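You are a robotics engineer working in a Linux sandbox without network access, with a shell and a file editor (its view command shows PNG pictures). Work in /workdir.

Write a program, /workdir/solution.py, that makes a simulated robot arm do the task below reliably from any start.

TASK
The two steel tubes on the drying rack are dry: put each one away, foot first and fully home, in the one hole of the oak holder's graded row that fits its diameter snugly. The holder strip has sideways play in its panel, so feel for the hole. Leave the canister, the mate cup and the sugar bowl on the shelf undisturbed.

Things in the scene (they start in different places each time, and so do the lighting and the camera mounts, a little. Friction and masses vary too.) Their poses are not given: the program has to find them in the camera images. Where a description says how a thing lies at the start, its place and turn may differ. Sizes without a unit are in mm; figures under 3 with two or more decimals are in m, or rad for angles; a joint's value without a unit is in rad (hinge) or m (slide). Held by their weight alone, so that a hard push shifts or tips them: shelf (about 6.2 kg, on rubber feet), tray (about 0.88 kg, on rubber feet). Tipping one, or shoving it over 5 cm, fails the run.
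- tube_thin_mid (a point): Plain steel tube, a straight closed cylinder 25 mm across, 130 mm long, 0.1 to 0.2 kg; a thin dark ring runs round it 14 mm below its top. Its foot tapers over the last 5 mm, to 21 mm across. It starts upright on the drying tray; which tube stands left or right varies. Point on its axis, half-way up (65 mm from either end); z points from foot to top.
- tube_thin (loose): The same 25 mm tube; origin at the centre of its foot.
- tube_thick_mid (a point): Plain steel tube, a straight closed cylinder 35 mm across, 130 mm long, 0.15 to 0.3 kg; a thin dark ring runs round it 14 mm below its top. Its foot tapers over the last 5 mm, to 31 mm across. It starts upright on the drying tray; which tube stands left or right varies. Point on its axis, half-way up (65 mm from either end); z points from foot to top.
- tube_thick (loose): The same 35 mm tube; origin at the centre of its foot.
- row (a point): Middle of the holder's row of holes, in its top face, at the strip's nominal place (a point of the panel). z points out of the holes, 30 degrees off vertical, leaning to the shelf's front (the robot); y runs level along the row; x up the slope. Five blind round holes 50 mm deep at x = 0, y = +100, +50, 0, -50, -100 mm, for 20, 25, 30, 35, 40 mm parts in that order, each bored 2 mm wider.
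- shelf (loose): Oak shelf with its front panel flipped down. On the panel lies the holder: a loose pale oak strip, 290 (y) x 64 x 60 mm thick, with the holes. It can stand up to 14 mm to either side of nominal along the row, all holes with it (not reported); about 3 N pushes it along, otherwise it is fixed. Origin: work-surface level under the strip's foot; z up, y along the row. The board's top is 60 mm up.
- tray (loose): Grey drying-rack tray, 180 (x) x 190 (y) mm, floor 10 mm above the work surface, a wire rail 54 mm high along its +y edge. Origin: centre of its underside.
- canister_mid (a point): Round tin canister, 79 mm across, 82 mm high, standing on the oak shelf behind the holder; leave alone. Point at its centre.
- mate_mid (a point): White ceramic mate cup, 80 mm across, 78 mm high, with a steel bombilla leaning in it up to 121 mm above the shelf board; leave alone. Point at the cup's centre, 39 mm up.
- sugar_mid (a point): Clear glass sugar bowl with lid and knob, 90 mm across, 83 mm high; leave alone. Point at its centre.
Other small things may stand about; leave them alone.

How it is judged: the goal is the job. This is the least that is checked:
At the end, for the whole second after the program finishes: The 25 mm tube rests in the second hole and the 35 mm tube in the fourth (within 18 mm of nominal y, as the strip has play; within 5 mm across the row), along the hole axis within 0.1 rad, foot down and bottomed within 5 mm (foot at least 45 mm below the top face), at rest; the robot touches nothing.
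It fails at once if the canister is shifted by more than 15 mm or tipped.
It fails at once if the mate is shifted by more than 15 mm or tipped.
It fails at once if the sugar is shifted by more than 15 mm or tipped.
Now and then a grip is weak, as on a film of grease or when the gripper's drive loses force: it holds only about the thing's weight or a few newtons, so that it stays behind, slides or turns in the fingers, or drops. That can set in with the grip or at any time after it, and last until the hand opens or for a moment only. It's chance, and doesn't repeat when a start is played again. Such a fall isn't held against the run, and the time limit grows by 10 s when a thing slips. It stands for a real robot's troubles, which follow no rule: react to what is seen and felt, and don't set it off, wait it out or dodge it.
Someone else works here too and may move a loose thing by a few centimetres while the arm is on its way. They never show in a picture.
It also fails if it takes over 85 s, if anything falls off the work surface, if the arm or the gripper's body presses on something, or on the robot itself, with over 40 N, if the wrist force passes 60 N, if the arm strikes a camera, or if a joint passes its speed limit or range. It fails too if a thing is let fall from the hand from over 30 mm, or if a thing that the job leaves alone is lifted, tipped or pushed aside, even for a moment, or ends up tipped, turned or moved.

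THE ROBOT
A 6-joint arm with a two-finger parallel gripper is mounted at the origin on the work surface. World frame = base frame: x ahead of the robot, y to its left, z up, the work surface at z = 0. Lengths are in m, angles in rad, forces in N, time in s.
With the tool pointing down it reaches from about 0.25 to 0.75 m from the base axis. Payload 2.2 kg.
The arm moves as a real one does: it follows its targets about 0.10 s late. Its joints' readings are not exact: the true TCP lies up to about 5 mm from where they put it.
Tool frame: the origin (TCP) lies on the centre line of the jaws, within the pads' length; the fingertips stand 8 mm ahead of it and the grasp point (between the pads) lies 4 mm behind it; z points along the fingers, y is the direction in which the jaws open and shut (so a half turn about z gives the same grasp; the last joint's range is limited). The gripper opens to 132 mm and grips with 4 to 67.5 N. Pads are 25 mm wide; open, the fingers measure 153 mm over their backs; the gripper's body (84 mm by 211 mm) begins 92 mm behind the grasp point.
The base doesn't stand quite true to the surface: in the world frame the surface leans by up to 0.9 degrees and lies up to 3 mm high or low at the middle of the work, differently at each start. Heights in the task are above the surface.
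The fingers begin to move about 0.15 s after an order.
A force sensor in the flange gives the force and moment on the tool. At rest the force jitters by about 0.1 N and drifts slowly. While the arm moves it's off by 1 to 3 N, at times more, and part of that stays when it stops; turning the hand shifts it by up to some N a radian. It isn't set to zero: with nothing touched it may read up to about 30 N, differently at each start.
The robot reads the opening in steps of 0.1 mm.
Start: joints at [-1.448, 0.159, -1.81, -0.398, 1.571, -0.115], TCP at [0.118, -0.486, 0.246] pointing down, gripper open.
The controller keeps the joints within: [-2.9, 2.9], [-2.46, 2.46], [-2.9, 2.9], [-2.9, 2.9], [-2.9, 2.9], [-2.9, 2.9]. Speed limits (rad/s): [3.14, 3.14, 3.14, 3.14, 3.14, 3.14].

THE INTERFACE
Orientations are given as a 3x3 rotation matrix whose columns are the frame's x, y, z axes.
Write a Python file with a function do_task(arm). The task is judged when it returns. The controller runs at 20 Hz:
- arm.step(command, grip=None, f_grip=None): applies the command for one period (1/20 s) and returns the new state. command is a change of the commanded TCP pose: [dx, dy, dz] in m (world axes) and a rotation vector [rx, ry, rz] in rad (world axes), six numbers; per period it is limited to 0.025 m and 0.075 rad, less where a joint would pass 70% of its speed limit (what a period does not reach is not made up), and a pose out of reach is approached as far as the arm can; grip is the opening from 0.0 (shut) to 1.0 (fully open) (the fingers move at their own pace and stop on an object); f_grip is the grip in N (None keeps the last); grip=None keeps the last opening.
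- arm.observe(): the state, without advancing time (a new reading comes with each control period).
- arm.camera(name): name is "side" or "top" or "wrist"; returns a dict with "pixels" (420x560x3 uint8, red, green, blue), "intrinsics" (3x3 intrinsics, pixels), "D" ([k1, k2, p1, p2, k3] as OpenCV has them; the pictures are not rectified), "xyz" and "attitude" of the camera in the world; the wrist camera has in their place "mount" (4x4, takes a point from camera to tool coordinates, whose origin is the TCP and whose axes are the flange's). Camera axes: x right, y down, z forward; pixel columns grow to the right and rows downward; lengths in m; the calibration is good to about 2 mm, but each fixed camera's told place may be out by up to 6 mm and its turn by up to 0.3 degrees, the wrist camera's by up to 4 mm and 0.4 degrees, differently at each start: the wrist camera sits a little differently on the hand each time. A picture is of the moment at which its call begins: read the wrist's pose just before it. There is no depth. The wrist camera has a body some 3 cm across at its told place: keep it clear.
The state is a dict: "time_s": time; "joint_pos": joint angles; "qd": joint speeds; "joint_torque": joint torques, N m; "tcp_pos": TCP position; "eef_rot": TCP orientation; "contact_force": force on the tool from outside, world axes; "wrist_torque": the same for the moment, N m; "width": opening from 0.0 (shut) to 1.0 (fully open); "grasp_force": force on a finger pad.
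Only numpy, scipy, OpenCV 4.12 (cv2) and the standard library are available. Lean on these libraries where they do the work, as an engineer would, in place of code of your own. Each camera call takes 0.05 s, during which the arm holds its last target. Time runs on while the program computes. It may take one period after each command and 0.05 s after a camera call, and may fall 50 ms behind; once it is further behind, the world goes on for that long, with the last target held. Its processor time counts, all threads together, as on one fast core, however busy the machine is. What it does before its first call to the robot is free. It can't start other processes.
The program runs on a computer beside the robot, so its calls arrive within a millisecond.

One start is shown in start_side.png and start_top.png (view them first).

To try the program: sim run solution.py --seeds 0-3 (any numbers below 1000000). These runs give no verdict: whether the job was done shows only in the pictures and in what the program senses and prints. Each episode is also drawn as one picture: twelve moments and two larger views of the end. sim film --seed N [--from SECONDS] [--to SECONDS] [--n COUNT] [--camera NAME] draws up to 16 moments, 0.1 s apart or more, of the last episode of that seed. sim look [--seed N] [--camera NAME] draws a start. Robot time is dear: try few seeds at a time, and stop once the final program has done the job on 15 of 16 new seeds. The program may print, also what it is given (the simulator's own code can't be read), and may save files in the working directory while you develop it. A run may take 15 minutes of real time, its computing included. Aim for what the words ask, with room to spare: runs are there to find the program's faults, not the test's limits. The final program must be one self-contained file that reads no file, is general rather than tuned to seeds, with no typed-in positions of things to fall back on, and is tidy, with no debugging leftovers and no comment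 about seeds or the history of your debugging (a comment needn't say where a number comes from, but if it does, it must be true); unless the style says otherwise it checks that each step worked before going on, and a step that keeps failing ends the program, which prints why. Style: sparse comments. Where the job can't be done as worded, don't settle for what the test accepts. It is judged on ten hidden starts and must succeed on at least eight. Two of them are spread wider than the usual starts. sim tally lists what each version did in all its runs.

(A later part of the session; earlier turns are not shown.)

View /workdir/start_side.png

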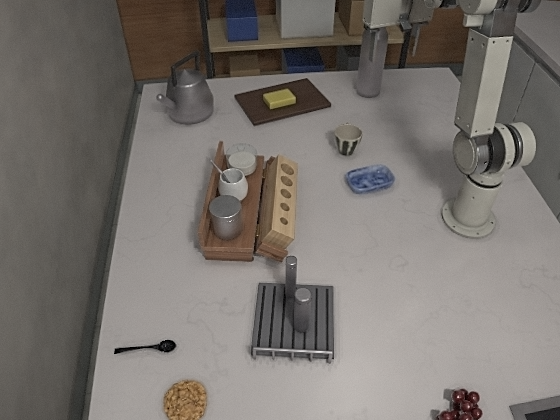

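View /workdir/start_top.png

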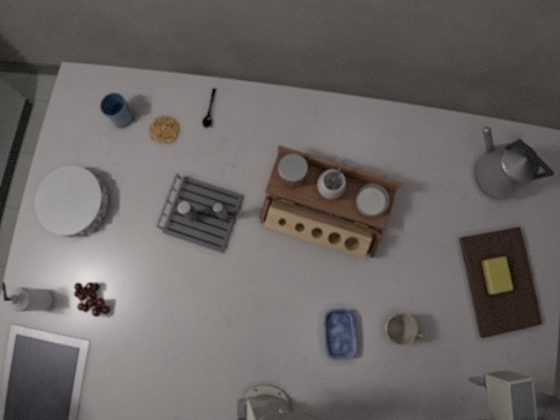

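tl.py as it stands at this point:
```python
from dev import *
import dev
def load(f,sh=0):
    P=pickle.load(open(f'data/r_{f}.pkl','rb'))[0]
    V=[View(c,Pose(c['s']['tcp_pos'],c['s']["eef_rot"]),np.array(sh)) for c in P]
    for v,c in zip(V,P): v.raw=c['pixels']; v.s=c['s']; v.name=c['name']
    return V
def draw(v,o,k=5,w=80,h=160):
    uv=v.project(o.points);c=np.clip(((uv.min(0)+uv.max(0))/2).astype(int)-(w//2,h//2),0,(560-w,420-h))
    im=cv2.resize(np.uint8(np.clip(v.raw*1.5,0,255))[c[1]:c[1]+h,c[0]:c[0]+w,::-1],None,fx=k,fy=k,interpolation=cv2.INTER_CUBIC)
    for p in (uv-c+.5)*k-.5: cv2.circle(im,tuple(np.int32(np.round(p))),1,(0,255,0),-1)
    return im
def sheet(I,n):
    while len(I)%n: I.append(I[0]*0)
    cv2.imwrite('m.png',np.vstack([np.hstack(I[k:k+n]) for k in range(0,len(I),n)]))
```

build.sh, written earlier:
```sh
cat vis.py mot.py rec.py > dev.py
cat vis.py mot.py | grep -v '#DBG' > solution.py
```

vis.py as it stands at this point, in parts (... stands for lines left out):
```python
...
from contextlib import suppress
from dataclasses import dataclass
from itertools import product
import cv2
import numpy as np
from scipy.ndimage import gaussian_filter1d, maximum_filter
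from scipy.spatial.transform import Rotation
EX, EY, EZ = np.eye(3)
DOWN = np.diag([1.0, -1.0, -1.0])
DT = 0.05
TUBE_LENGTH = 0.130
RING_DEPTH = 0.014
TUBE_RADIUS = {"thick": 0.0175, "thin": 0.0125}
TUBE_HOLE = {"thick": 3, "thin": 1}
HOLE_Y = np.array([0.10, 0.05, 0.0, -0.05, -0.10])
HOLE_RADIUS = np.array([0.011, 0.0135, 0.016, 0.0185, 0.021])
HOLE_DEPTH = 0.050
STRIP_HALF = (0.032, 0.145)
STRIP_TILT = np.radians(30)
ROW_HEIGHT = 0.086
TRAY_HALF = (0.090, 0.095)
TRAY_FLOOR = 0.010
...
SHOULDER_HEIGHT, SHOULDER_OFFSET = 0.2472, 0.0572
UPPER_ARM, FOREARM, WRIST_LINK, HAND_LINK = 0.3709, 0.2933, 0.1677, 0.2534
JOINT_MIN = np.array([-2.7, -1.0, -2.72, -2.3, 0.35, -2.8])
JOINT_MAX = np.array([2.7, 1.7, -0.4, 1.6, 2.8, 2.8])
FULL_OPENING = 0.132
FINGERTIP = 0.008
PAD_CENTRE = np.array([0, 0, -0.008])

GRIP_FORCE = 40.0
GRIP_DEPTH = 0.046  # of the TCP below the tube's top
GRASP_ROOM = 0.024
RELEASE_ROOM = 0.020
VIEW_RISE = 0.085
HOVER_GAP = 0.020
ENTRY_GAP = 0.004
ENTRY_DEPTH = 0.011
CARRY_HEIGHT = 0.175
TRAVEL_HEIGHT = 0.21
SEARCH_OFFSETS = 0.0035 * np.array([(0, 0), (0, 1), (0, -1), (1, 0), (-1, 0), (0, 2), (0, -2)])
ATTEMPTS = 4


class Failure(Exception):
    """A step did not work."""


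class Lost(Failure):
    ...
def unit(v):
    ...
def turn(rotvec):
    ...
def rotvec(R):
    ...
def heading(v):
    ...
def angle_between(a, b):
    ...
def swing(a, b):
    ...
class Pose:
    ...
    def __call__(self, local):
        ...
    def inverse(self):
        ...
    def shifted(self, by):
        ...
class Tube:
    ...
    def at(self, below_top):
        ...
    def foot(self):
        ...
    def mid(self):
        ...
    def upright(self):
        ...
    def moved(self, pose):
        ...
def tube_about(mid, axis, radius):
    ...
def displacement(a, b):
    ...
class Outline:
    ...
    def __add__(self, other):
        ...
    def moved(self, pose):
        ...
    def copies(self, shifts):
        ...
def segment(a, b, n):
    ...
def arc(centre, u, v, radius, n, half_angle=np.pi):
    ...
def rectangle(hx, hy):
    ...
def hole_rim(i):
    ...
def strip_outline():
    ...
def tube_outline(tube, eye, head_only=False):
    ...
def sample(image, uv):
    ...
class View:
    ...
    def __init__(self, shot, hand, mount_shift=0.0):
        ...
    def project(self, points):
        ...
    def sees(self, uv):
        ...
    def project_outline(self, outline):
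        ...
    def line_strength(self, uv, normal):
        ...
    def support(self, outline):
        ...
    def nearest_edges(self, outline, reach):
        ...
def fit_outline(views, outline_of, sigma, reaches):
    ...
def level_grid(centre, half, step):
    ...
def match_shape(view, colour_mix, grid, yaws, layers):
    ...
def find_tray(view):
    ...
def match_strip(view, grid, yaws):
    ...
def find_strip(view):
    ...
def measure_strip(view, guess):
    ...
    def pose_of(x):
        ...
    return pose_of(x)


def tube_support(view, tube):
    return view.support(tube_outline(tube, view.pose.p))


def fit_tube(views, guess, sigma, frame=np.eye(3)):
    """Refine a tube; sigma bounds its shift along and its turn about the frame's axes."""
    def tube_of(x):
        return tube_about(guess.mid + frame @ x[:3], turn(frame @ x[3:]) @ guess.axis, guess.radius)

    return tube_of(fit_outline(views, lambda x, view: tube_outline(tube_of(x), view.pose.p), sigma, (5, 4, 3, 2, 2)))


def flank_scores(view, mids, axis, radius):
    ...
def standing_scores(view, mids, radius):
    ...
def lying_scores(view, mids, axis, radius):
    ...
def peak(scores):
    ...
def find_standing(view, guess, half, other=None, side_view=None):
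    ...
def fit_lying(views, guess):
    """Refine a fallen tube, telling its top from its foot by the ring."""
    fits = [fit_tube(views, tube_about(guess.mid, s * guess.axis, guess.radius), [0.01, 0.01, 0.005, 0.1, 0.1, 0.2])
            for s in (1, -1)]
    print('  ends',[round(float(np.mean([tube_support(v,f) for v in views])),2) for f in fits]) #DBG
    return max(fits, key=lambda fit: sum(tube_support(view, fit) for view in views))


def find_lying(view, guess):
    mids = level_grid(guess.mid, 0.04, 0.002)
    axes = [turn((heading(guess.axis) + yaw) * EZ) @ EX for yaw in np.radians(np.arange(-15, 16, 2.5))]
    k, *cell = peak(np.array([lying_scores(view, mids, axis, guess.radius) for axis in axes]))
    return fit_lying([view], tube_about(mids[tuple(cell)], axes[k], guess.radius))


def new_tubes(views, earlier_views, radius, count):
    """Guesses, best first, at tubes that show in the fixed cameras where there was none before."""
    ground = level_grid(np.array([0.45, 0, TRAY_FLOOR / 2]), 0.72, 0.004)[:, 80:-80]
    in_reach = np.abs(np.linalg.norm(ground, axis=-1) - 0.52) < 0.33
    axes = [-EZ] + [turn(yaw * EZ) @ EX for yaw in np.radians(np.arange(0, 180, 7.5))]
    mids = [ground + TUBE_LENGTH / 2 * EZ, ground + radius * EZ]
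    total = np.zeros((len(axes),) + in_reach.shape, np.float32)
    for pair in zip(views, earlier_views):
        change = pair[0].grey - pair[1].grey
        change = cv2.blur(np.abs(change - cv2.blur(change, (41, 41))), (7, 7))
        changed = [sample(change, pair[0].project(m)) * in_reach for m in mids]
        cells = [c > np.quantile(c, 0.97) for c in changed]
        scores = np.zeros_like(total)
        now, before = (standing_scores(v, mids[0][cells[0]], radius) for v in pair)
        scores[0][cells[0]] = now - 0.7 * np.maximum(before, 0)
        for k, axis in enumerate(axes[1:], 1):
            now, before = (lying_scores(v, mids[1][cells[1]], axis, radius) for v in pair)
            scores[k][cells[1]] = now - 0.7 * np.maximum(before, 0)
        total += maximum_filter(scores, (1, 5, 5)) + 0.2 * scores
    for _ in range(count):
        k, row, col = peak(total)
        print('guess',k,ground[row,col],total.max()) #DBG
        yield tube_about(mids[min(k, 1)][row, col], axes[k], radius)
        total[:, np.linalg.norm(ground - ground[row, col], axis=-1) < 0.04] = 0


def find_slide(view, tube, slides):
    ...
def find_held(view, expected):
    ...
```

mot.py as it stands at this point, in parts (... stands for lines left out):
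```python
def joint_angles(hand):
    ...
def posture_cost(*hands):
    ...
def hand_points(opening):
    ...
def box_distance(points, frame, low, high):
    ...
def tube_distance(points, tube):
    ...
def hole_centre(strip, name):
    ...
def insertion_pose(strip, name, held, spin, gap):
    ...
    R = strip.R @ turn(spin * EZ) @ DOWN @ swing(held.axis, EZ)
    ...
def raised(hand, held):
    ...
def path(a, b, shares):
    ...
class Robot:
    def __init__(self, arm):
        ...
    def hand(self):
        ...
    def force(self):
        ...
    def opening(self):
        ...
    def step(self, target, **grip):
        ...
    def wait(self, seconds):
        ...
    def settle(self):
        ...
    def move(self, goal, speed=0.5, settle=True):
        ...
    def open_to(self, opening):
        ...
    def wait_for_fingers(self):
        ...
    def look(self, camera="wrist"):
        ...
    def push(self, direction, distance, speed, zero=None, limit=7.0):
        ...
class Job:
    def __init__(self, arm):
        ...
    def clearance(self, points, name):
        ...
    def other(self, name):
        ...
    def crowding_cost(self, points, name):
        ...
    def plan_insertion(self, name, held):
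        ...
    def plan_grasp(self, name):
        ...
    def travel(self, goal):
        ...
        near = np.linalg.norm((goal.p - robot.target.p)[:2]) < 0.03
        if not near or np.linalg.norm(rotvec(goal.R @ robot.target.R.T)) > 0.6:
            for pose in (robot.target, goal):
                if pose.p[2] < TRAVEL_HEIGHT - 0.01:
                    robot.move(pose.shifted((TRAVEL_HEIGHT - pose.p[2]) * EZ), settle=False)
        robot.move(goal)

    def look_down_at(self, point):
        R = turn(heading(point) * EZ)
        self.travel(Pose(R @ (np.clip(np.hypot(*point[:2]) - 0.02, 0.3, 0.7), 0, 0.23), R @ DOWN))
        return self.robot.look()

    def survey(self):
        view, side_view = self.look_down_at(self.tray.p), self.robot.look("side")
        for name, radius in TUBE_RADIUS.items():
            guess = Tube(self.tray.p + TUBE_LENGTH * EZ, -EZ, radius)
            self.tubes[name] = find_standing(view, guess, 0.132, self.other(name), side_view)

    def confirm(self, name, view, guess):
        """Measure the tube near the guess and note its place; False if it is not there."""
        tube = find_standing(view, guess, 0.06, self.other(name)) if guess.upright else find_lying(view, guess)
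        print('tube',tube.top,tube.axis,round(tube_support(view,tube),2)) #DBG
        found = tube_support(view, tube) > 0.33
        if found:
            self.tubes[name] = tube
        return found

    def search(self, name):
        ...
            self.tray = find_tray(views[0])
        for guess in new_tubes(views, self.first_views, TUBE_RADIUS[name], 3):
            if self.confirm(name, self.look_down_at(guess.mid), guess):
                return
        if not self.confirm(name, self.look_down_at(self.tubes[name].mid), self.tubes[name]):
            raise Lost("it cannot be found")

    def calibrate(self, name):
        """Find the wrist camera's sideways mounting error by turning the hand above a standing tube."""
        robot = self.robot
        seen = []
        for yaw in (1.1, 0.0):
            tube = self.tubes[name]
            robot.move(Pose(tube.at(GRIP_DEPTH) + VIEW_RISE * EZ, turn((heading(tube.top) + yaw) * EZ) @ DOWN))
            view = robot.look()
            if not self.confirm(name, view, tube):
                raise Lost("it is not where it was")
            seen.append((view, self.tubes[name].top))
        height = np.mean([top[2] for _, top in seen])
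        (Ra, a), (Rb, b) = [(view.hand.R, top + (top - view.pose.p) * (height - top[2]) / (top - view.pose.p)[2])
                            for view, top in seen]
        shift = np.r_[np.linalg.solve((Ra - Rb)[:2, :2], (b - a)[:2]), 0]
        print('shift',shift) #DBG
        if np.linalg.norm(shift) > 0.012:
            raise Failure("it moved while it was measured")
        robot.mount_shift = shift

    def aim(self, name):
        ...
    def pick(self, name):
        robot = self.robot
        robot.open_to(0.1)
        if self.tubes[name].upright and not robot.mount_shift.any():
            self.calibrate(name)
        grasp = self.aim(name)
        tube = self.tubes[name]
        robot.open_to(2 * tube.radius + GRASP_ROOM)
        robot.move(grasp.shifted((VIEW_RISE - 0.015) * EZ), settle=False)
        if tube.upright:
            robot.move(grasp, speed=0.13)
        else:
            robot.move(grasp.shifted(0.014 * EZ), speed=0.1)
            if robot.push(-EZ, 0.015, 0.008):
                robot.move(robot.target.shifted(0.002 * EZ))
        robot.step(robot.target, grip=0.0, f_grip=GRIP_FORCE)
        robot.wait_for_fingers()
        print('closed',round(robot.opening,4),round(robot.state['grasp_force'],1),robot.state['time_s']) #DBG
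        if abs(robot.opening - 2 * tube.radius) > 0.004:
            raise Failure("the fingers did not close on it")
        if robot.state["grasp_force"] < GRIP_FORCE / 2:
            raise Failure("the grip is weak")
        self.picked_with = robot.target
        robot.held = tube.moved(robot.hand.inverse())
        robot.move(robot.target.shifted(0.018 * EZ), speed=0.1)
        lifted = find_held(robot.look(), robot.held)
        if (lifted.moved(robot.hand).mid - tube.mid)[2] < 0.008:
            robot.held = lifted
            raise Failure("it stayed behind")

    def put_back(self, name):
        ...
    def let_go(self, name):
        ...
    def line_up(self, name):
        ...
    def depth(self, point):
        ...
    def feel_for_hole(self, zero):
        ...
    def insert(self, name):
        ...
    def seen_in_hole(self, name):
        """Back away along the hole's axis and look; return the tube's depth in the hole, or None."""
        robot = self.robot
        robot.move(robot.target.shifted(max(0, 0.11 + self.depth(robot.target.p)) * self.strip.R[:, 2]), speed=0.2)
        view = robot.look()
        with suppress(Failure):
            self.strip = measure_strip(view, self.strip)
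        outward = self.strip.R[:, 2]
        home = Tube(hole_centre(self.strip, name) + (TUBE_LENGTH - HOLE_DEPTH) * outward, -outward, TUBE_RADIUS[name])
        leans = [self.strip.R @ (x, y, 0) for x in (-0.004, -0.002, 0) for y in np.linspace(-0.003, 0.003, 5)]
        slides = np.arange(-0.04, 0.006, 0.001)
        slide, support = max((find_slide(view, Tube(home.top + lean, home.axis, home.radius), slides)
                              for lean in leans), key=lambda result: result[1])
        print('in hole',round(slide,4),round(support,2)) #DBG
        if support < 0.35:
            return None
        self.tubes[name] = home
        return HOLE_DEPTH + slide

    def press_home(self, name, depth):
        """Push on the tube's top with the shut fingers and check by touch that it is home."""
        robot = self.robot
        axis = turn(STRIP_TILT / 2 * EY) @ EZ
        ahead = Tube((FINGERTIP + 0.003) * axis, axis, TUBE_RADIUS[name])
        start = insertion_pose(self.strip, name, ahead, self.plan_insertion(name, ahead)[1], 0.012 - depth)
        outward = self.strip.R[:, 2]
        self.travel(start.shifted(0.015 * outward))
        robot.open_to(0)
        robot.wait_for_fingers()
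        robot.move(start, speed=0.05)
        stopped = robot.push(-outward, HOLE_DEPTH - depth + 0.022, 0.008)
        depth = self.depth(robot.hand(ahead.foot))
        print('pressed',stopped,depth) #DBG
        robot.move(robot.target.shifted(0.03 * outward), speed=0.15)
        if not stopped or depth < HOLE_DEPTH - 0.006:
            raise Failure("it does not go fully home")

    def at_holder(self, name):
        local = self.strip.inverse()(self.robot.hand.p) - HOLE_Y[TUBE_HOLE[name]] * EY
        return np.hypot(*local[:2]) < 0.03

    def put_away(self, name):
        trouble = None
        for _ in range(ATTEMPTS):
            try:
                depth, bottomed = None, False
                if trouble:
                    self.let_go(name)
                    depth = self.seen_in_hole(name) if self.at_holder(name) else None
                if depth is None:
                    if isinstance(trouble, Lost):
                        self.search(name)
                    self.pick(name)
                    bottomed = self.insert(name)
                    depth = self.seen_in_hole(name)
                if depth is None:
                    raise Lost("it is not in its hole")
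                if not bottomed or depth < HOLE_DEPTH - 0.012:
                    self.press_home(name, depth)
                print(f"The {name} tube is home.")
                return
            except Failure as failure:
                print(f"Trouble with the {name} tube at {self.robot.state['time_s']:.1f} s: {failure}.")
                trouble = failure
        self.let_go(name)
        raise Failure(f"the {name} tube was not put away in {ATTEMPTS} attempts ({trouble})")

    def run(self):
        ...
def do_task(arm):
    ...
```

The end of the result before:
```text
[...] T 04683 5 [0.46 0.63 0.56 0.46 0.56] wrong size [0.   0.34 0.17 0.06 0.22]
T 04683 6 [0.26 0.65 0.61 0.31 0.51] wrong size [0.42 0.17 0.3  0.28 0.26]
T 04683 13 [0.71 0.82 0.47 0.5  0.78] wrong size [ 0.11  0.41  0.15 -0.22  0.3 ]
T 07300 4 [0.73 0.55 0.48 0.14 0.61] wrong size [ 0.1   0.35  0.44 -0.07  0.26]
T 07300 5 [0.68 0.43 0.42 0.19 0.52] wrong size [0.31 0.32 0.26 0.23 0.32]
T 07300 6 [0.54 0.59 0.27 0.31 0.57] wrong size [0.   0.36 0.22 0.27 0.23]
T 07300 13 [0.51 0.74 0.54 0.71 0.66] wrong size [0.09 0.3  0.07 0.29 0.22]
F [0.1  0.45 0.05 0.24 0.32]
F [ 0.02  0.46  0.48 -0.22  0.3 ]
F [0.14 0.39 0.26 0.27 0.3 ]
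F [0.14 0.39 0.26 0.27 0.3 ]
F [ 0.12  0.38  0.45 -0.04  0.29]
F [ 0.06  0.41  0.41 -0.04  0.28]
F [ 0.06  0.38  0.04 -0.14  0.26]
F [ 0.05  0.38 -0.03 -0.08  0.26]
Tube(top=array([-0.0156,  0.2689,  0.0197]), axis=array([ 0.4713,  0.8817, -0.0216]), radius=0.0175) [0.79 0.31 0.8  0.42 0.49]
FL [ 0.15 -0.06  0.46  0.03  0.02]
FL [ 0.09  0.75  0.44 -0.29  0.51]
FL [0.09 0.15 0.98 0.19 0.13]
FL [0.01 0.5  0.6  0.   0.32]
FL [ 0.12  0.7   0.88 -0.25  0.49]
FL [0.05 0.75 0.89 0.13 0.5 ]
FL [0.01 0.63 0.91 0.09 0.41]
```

```bash
cd /workdir; cat > ed.py <<'E'
class F:
    def __init__(s,n): s.n=n; s.s=open(n).read()
    def between(s,a,b,new):
        i=s.s.index(a); j=s.s.index(b,i) if b else len(s.s)
        s.s=s.s[:i]+new+s.s[j:]; open(s.n,'w').write(s.s)
    def rep(s,a,b):
        assert a in s.s,a
        s.s=s.s.replace(a,b); open(s.n,'w').write(s.s)
v=F('vis.py'); m=F('mot.py')
E
python3 - <<'E'
from ed import *
v.rep('''def fit_tube(''','''def is_there(view, tube, guess):
    """Tell a tube from look-alikes, such as the tray's grooves, by its ring and its top."""
    head = tube_outline(tube, view.pose.p, head_only=True)
    k = head.line_count
    print('tube',tube.top,tube.axis,round(tube_support(view,tube),2),'head',round(view.support(head),2),k and round(view.support(Outline(head.points[:k], head.tangents[:k], k)),2)) #DBG
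    if tube.upright:
        return view.support(head) > (0.27 if displacement(tube, guess) < 0.008 else 0.36)
    return k > 0 and min(view.support(Outline(head.points[:k], head.tangents[:k], k)), tube_support(view, tube)) > 0.33


def fit_tube(''')
v.between("def find_lying","def new_tubes",'''def find_lying(view, guess):
    """Candidates, best first, for a fallen tube near the guess."""
    mids = level_grid(guess.mid, 0.075, 0.0025)
    axes = [turn((heading(guess.axis) + yaw) * EZ) @ EX for yaw in np.radians(np.arange(-15, 16, 3))]
    scores = np.array([lying_scores(view, mids, axis, guess.radius) for axis in axes])
    scores -= 3 * np.linalg.norm(mids - guess.mid, axis=-1)
    for _ in range(4):
        k, row, col = peak(scores)
        yield fit_lying([view], tube_about(mids[row, col], axes[k], guess.radius))
        scores[:, np.linalg.norm(mids - mids[row, col], axis=-1) < 0.009] = -1


''')
v.rep("GRASP_ROOM = 0.024","GRASP_ROOM = 0.028")
v.rep("ATTEMPTS = 4","ATTEMPTS = 5")
m.between("    def look_down_at","        for name, radius",'''    def look_down_at(self, point, height=TRAVEL_HEIGHT):
        R = turn(heading(point) * EZ)
        self.travel(Pose(R @ (np.clip(np.hypot(*point[:2]), 0.3, 0.72), 0, height), R @ DOWN))
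        return self.robot.look()

    def survey(self):
        view = self.look_down_at(self.tray.p - 0.02 * unit(self.tray.p), 0.23)
        side_view = self.robot.look("side")
''')
m.between("        tube = find_standing(view, guess, 0.06","    def calibrate",'''        for tube in [find_standing(view, guess, 0.06, self.other(name))] if guess.upright else find_lying(view, guess):
            if is_there(view, tube, guess):
                self.tubes[name] = tube
                return True
        return False

    def still_top_view(self):
        """A picture from above, taken once a fallen tube has stopped rolling."""
        view = self.robot.look("top")
        for _ in range(12):
            self.robot.wait(0.4)
            before, view = view, self.robot.look("top")
            print('motion',np.abs(cv2.blur(view.grey - before.grey, (5, 5))).max()) #DBG
            if np.abs(cv2.blur(view.grey - before.grey, (5, 5))).max() < 10:
                break
        return view

    def search(self, name):
        """Find a tube that has fallen or gone from its place."""
        robot, last = self.robot, self.tubes[name]
        if np.linalg.norm((robot.hand.p - last.mid)[:2]) < 0.06:
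            if self.confirm(name, self.look_down_at(last.mid), last):
                return
        aside = turn((heading(self.parked.p) + 0.45) * EZ)
        self.travel(Pose(aside @ (0.38, 0, 0.26), aside @ DOWN))
        robot.open_to(FULL_OPENING)
        views = [self.still_top_view(), robot.look("side")]
        with suppress(Failure):
            self.tray = find_tray(views[0])
        for guess in [*new_tubes(views, self.first_views, last.radius, 3), last]:
            if self.confirm(name, self.look_down_at(guess.mid), guess):
                return
        raise Lost("it cannot be found")

''')
m.rep("        robot.open_to(0.1)\n","        robot.open_to(2 * TUBE_RADIUS[name] + GRASP_ROOM)\n")
m.rep("        robot.open_to(2 * tube.radius + GRASP_ROOM)\n","")
m.rep("np.hypot(*local[:2]) < 0.03","np.hypot(*local[:2]) < 0.06")
m.rep("if support < 0.35:\n            return None","if support < 0.45:\n            return None")
m.between('''                if depth is None:
                    raise Lost''','                print(f"The {name}','''                if depth is None and not bottomed:
                    raise Lost("it is not in its hole")
                if not (bottomed and depth and depth > HOLE_DEPTH - 0.012):
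                    self.press_home(name, depth or HOLE_DEPTH)
''')
m.rep('''        if not stopped or depth < HOLE''','''        if not stopped:
            raise Lost("it is not in its hole")
        if depth < HOLE''')
E
echo "{'83147':('drop',1,62),'22648':('drop',2,70),'33192':('drop',2,80)}" > cfg.txt; sh build.sh; sim run dev.py --seeds 2-4
```

```text
seed 2: ran (81.18 s, 1.72 s of it while the program computed)
  peaks (forces smoothed over 0.04 s; joint_speed as a share of its limit): {'wrist_N': 17.75, 'joint_speed': 0.51}
  printed:
    tray 0.7146371603012085
    standing [0.588 0.314 0.075] 0.88 2nd 0.7
    standing [0.576 0.226 0.075] 0.82 2nd 0.69
    tube [0.5904 0.314  0.1388] [-0.0002  0.0021 -1.    ] 0.47 head 0.58 0.5
    tube [0.5858 0.3133 0.1393] [ 0.0021  0.0008 -1.    ] 0.54 head 0.56 0.64
    shift [ 0.0034 -0.0029  0.    ]
    plan [0.24 0.05 0.17 0.   0.  ] 8.5667
    tube [0.5878 0.3179 0.1378] [-0.0013  0.0002 -1.    ] 0.44 head 0.38 0.04
    closed 0.0341 40.0 12.0167
    held [-0.0096 -0.0003 -0.0459] [ 0.0142 -0.0002  0.0819] [0.6  0.61]
    TEST DROP [0.5845 0.3126 0.261 ] 14.7667
    Trouble with the thick tube at 15.4 s: it slipped out of the fingers.
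    motion 20.29798
    motion 10.686978
    motion 5.0640597
    tray 0.7102530598640442
    guess 0 [0.582 0.288 0.005] 1.13832
    guess 14 [0.614 0.328 0.005] 0.8941763
    guess 13 [0.594 0.364 0.005] 0.7294792
    tube [0.5755 0.2798 0.135 ] [ 0.0043  0.0002 -1.    ] 0.57 head 0.64 0.52
    plan [ 0.41  0.05  0.17 -0.52  0.  ] 23.2583
    tube [0.5749 0.279  0.1344] [ 0.0043  0.0026 -1.    ] 0.62 head 0.65 0.41
    closed 0.0341 40.0 26.9583
    held [-0.0098 -0.0003 -0.0445] [ 0.0154 -0.0002  0.083 ] [0.64 0.64]
    strip [ 0.5188 -0.0922  0.0799] 0.75
    held [-0.0095 -0.0006 -0.046 ] [ 0.0148 -0.0004  0.0817] [0.69 0.66]
    strip [ 0.5187 -0.0913  0.0793] 0.81
    held [-0.0102 -0.0004 -0.044 ] [ 0.0154 -0.0004  0.0835] [0.62 0.63]
    entry True 0.0085 [-0.0001  0.0001 -0.0132]
    slide -0.0005 0.57
    entry True 0.0078 [-0.0003  0.0036 -0.0125]
    slide -0.0005 0.56
    entry True 0.0079 [-0.0001 -0.0035 -0.0128]
    slide -0.0005 0.54
    entry True 0.0077 [ 0.0034  0.0001 -0.0126]
    slide -0.0005 0.56
    entry False 0.0102 [-0.0035 -0.     -0.015 ]
    slide -0.0005 0.56
    depth True 0.0578 53.4167
    strip [ 0.5188 -0.0914  0.0793] 0.8
    in hole -0.004 0.73
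    The thick tube is home.
    plan [0.27 0.05 0.17 0.   0.  ] 55.6167
    tube [0.5743 0.2284 0.1404] [ 0.0005 -0.0006 -1.    ] 0.31 head 0.33 0.29
    closed 0.0241 39.9 61.0667
    held [-0.0066 -0.0006 -0.0448] [ 0.0198 -0.0002  0.0824] [0.65 0.64]
    strip [ 0.5191 -0.0924  0.0808] 0.66
    held [-0.0073 -0.0005 -0.0438] [ 0.0188 -0.0002  0.0835] [0.67 0.67]
    strip [ 0.5191 -0.0916  0.0803] 0.7
    held [-0.007  -0.0005 -0.0443] [ 0.0198 -0.0004  0.0829] [0.65 0.65]
    entry False 0.0101 [-0.    -0.    -0.015]
    slide 0.0005 0.59
    depth True 0.059 77.6417
    strip [ 0.5192 -0.0916  0.0805] 0.7
    in hole -0.003 0.77
    The thin tube is home.
    data/r_83147.pkl
seed 3: ran (48.55 s, 1.8 s of it while the program computed)
  peaks (forces smoothed over 0.04 s; joint_speed as a share of its limit): {'wrist_N': 16.9, 'joint_speed': 0.45}
  printed:
    tray 0.7059988379478455
    standing [0.63  0.128 0.075] 0.92 2nd 0.66
    standing [0.58  0.238 0.075] 1.06 2nd 0.63
    tube [0.6297 0.1272 0.1374] [-0.0004 -0.0005 -1.    ] 0.44 head 0.47 0.15
    tube [0.6271 0.1254 0.1368] [ 0.0012 -0.0006 -1.    ] 0.47 head 0.46 0.17
    shift [ 0.0004 -0.0029  0.    ]
    plan [ 0.35  0.05  0.17 -0.26  0.  ] 7.8917
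    tube [0.6263 0.1288 0.1391] [ 0.0035  0.0003 -1.    ] 0.62 head 0.67 0.6
    closed 0.0342 39.9 11.3917
    held [-0.0079 -0.001  -0.0455] [ 0.0162 -0.0007  0.0823] [0.54 0.53]
    strip [ 0.4731 -0.1199  0.0803] 0.71
    held [-0.007  -0.0008 -0.0443] [ 0.0162 -0.0005  0.0836] [0.63 0.64]
    strip [ 0.4734 -0.1191  0.0792] 0.74
    held [-0.0075 -0.001  -0.0436] [ 0.0167 -0.0012  0.0841] [0.64 0.65]
    entry False 0.0101 [-0.     0.    -0.015]
    slide 0.0005 0.67
    depth True 0.0512 25.0083
    strip [ 0.4734 -0.1191  0.0796] 0.74
    in hole -0.006 0.68
    The thick tube is home.
    plan [ 0.6   0.05  0.35 -0.52  0.  ] 26.9583
    tube [0.5805 0.24   0.1385] [ 0.0023 -0.0012 -1.    ] 0.39 head 0.33 0.16
    closed 0.0241 39.9 33.2167
    held [-0.0168 -0.0012 -0.0434] [ 0.0304 -0.0012  0.0777] [0.66 0.66]
    TEST DROP [0.4988 0.0855 0.2609] 36.8667
    Trouble with the thin tube at 37.5 s: it slipped out of the fingers.
    motion 12.033578
    motion 12.377266
    motion 6.073642
    tray 0.7451195120811462
    guess 4 [0.278 0.096 0.005] 1.4963033
    guess 12 [0.586 0.216 0.005] 1.0268263
    guess 12 [0.582 0.164 0.005] 0.925923
      ends [0.57, 0.55]
    tube [0.2266 0.0595 0.0201] [ 0.9236  0.3829 -0.0201] 0.57 head 0.45 0.08
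      ends [0.53, 0.43]
    tube [0.2214 0.0577 0.0201] [ 0.9244  0.3801 -0.0301] 0.53 head 0.38 0.04
      ends [0.62, 0.48]
    tube [0.2221 0.0751 0.0151] [0.9342 0.3532 0.0498] 0.62 head 0.79 0.76
    Trouble with the thin tube at 44.8 s: it cannot be grasped where it is.
    Trouble with the thin tube at 45.4 s: it cannot be grasped where it is.
    Trouble with the thin tube at 46.0 s: it cannot be grasped where it is.
    Trouble with the thin tube at 46.7 s: it cannot be grasped where it is.
    Stopped: the thin tube was not put away in 5 attempts (it cannot be grasped where it is)
    data/r_33192.pkl
seed 4: stopped at 85.00 s: out of time (85.0 s, 2.29 s of it while the program computed)
  peaks (forces smoothed over 0.04 s; joint_speed as a share of its limit): {'wrist_N': 19.32, 'joint_speed': 0.5}
  printed:
    tray 0.7483299970626831
    standing [0.602 0.234 0.075] 0.99 2nd 0.67
    standing [0.582 0.17  0.075] 1.04 2nd 0.55
    tube [0.6045 0.2359 0.1382] [ 0.0022  0.0011 -1.    ] 0.47 head 0.53 0.12
    tube [0.6026 0.2332 0.1386] [-0.0012 -0.0021 -1.    ] 0.5 head 0.63 0.63
    shift [-0.0001 -0.0033  0.    ]
    plan [0.09 0.05 0.   0.   0.  ] 8.1833
    tube [0.6003 0.2365 0.1375] [-0.0013 -0.0025 -1.    ] 0.47 head 0.53 0.38
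    closed 0.0341 39.9 11.4833
    held [ 0.0006  0.0002 -0.047 ] [-0.0005 -0.0003  0.083 ] [0.38 0.4 ]
    strip [ 0.574  -0.1218  0.0825] 0.66
    held [ 0.0003 -0.0003 -0.0449] [-0.001  -0.0007  0.0851] [0.55 0.55]
    strip [ 0.5747 -0.1209  0.0813] 0.78
    held [ 0.0004 -0.0008 -0.045 ] [-0.0006 -0.0011  0.085 ] [0.54 0.54]
    entry False 0.0102 [-0.     0.    -0.015]
    slide 0.001 0.59
    depth True 0.0515 25.3833
    strip [ 0.5747 -0.1209  0.0814] 0.77
    in hole -0.004 0.72
    The thick tube is home.
    plan [0.01 0.05 0.   0.   0.  ] 27.5833
    tube [0.5787 0.172  0.1405] [-0.0021 -0.0009 -1.    ] 0.47 head 0.6 0.64
    closed 0.0241 39.9 32.6333
    held [ 0.001  -0.0015 -0.0447] [-0.0011 -0.0012  0.0853] [0.49 0.43]
    TEST DROP [0.5556 0.0551 0.2624] 35.8417
    Trouble with the thin tube at 36.4 s: it slipped out of the fingers.
    strip [ 0.575  -0.1219  0.0838] 0.6
    in hole -0.033 0.15
    motion 19.306404
    motion 4.772235
    tray 0.7823148965835571
    guess 3 [ 0.362 -0.064  0.005] 1.5921113
    guess 15 [0.586 0.216 0.005] 1.20694
    guess 15 [0.614 0.264 0.005] 0.96079206
      ends [0.66, 0.52]
    tube [ 0.3014 -0.0774  0.0198] [ 0.9582  0.2858 -0.0108] 0.66 head 0.76 0.72
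    plan [8.69 0.05 1.31 0.26 1.31] 42.9583
      ends [0.68, 0.53]
    tube [ 0.3011 -0.0773  0.0198] [ 0.9542  0.2969 -0.0379] 0.68 head 0.71 0.7
      ends [0.67, 0.51]
    stereo [ 0.3012 -0.0774  0.0205] [ 0.9548  0.2937 -0.0465] 0.69
    closed 0.0235 39.7 48.8917
    held [-0.0467 -0.0003  0.0089] [ 0.083  -0.0001 -0.0001] [0.42 0.55]
    strip [ 0.5722 -0.1192  0.0832] 0.38
    held [-0.045  -0.0015 -0.004 ] [ 0.0809 -0.0016  0.0285] [0.5  0.42]
    strip [ 0.5789 -0.1023  0.088 ] 0.28
    Trouble with the thin tube at 56.0 s: the holes cannot be made out.
    held [-0.0468 -0.0002  0.0089] [0.0829 0.0003 0.0007] [0.4  0.53]
    plan [8.23 0.05 1.31 0.26 1.31] 65.4
      ends [0.72, 0.6]
    tube [ 0.3056 -0.079   0.0194] [ 0.9491  0.3133 -0.0329] 0.72 head 0.72 0.81
      ends [0.74, 0.59]
    stereo [ 0.3052 -0.0787  0.016 ] [ 0.9513  0.3081 -0.0063] 0.7
    closed 0.0235 39.5 70.9333
    held [-0.0451 -0.0006 -0.0039] [ 0.0805 -0.0003  0.0299] [0.48 0.53]
    strip [ 0.5723 -0.1189  0.0834] 0.39
    held [-0.0449 -0.0005 -0.0041] [ 0.0803 -0.0001  0.0306] [0.45 0.44]
    strip [ 0.5735 -0.1185  0.0829] 0.56
    held [-0.045  -0.001  -0.0038] [ 0.0806 -0.0004  0.03  ] [0.5  0.49]
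    entry False 0.0102 [-0.    -0.    -0.015]
    slide 0.012 0.34
    data/r_22648.pkl
seed 2 drawn, picture: /workdir/pics/film_13_2.png
seed 3 drawn, picture: /workdir/pics/film_13_3.png
seed 4 drawn, picture: /workdir/pics/film_13_4.png
3 run
```

```bash
cd /workdir; cp data/r_83147.pkl data/r_e2.pkl; cp data/r_22648.pkl data/r_e4.pkl; cp data/r_33192.pkl data/r_e3.pkl; cat > t4.py <<'E'
from tl import *
C=[('e2',(.0034,-.0029,0),-1,.0175,(-.0102,-.044),(.0154,.0835),57.8),('e2',(.0034,-.0029,0),-2,.0125,(-.007,-.0443),(.0198,.0829),59),
('e3',(.0004,-.0029,0),9,.0175,(-.0075,-.0436),(.0167,.0841),51.2),('e4',(0,-.0033,0),9,.0175,(.0004,-.045),(-.0006,.085),51.5),
('04683',(.0036,-.0034,0),10,.0175,(.0022,-.0538),(.0027,.0762),53.4),('04683',(.0036,-.0034,0),17,.0125,(.0015,-.0537),(.0016,.0763),52.1),
('07300',(.0012,.0011,0),17,.0125,(-.0172,-.0468),(.0268,.0755),51.8)]
I=[]
for f,sh,i,r,a,b,d in C:
    V=load(f,sh)
    if i==-1: i=18;print([(k,round(v.s['time_s'],1)) for k,v in enumerate(V)])
    if i==-2: i=len(V)-3
    v=V[i];a=np.array([a[0],-.0005,a[1]]);b=np.array([b[0],-.0005,b[1]]);t=Tube(a,unit(b-a),r).moved(v.hand)
    print(f,r,'touch says top z',round(a[2]*1e3-d+50.5,1))
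    for dz in (-.012,-.008,-.004,0,.004):
        ray=t.top-v.pose.p;ray2=t.foot-v.pose.p;z=v.hand.R[:,2];top=t.top+ray/(ray@z)*dz
        g=Tube(top,unit(t.foot+ray2/(ray2@z)*dz-top),r)
        u=fit_tube([v],g,[.01,.01,.02,.005,.03,.005],v.hand.R);h=u.moved(v.hand.inverse());print('   ',dz,h.top*1e3,h.foot*1e3,round(tube_support(v,u),2))
    I.append(draw(v,tube_outline(t,v.pose.p)))
sheet(I,4)
E
python3 t4.py
```

View /workdir/m.png

```text
[(0, 0.0), (1, 0.1), (2, 4.2), (3, 4.2), (4, 6.6), (5, 8.6), (6, 9.6), (7, 13.3), (8, 18.3), (9, 18.7), (10, 19.2), (11, 19.6), (12, 19.7), (13, 23.2), (14, 24.6), (15, 28.3), (16, 32.0), (17, 33.9), (18, 37.4), (19, 40.2), (20, 43.1), (21, 45.9), (22, 48.9), (23, 55.5), (24, 58.7), (25, 62.4), (26, 65.7), (27, 67.6), (28, 71.1), (29, 79.7)]
e2 0.0175 touch says top z -51.3
    -0.012 [ -7.5276  -0.6774 -50.1615] [16.4777 -1.0276 77.6024] 0.55
    -0.008 [ -7.947   -0.6075 -49.5823] [16.471  -0.9523 78.1034] 0.55
    -0.004 [ -8.0564  -0.5997 -49.4073] [16.4817 -0.9885 78.2552] 0.56
    0 [ -8.2742  -0.525  -48.9827] [16.439  -0.7414 78.6465] 0.55
    0.004 [ -8.3326  -0.4973 -48.8967] [16.5603 -0.7539 78.6975] 0.55
e2 0.0125 touch says top z -52.8
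    -0.012 [ -6.3411  -0.7459 -45.3315] [19.9607 -0.3785 81.9794] 0.66
    -0.008 [ -6.5021  -0.7129 -45.0956] [19.9396 -0.3857 82.1865] 0.66
    -0.004 [ -6.6219  -0.6872 -44.9237] [19.9157 -0.3878 82.3384] 0.66
    0 [ -6.664  -0.665 -44.854] [19.911  -0.3954 82.4005] 0.66
    0.004 [ -6.8115  -0.6001 -44.6212] [19.865  -0.3962 82.6122] 0.66
e3 0.0175 touch says top z -44.3
    -0.012 [ -7.0612  -1.1098 -44.1201] [16.7029 -1.217  83.6894] 0.64
    -0.008 [ -7.2351  -1.1262 -43.873 ] [16.6829 -1.3006 83.9077] 0.64
    -0.004 [ -7.3809  -1.1361 -43.6486] [16.6975 -1.4446 84.1017] 0.65
    0 [ -7.4892  -1.154  -43.4881] [16.6884 -1.4832 84.2434] 0.64
    0.004 [ -7.5744  -1.1466 -43.3588] [16.6732 -1.5319 84.3593] 0.64
e4 0.0175 touch says top z -46.0
    -0.012 [  3.6308  -1.2811 -52.2265] [ 1.2097 -0.7707 77.7499] 0.51
    -0.008 [  1.1673  -1.6089 -45.845 ] [-0.3094 -1.2059 84.146 ] 0.63
    -0.004 [  0.9168  -1.6509 -45.3404] [-0.4243 -1.3039 84.6522] 0.63
    0 [  0.7042  -1.4221 -45.0544] [-0.4888 -1.314  84.9401] 0.61
    0.004 [  0.1513  -1.1861 -44.0366] [-0.6797 -1.29   85.9607] 0.57
04683 0.0175 touch says top z -56.7
    -0.012 [  3.0196  -0.3105 -55.3427] [ 3.1022 -0.7956 74.6564] 0.65
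    -0.008 [  2.6183  -0.4092 -54.7495] [ 2.9993 -0.8975 75.249 ] 0.66
    -0.004 [  2.4873  -0.4486 -54.5457] [ 2.9654 -0.9221 75.4526] 0.66
    0 [  2.4286  -0.4551 -54.4574] [ 2.9591 -0.9689 75.5405] 0.66
    0.004 [  2.405   -0.459  -54.4209] [ 2.9757 -0.99   75.5768] 0.66
04683 0.0125 touch says top z -55.3
    -0.012 [  1.8073  -0.431  -54.6102] [ 1.9161 -0.9877 75.3886] 0.59
    -0.008 [  1.7074  -0.4316 -54.4555] [ 1.878  -1.0505 75.5429] 0.59
    -0.004 [  1.6402  -0.4311 -54.3316] [ 1.8479 -1.091  75.6665] 0.6
    0 [  1.5862  -0.4268 -54.2355] [ 1.8338 -1.1028 75.7625] 0.6
    0.004 [  1.5427  -0.4155 -54.1615] [ 1.8268 -1.1225 75.8362] 0.6
07300 0.0125 touch says top z -48.1
    -0.012 [-15.7643   0.084  -49.2438] [27.0595 -0.3427 73.4996] 0.58
    -0.008 [-16.0271   0.1348 -48.8299] [27.0263 -0.3256 73.833 ] 0.59
    -0.004 [-16.1227   0.1588 -48.7259] [27.0325 -0.2919 73.9013] 0.58
    0 [-16.2101   0.1649 -48.5893] [27.0369 -0.297  74.0055] 0.59
    0.004 [-16.3366   0.1816 -48.4153] [27.0222 -0.295  74.1399] 0.59
```

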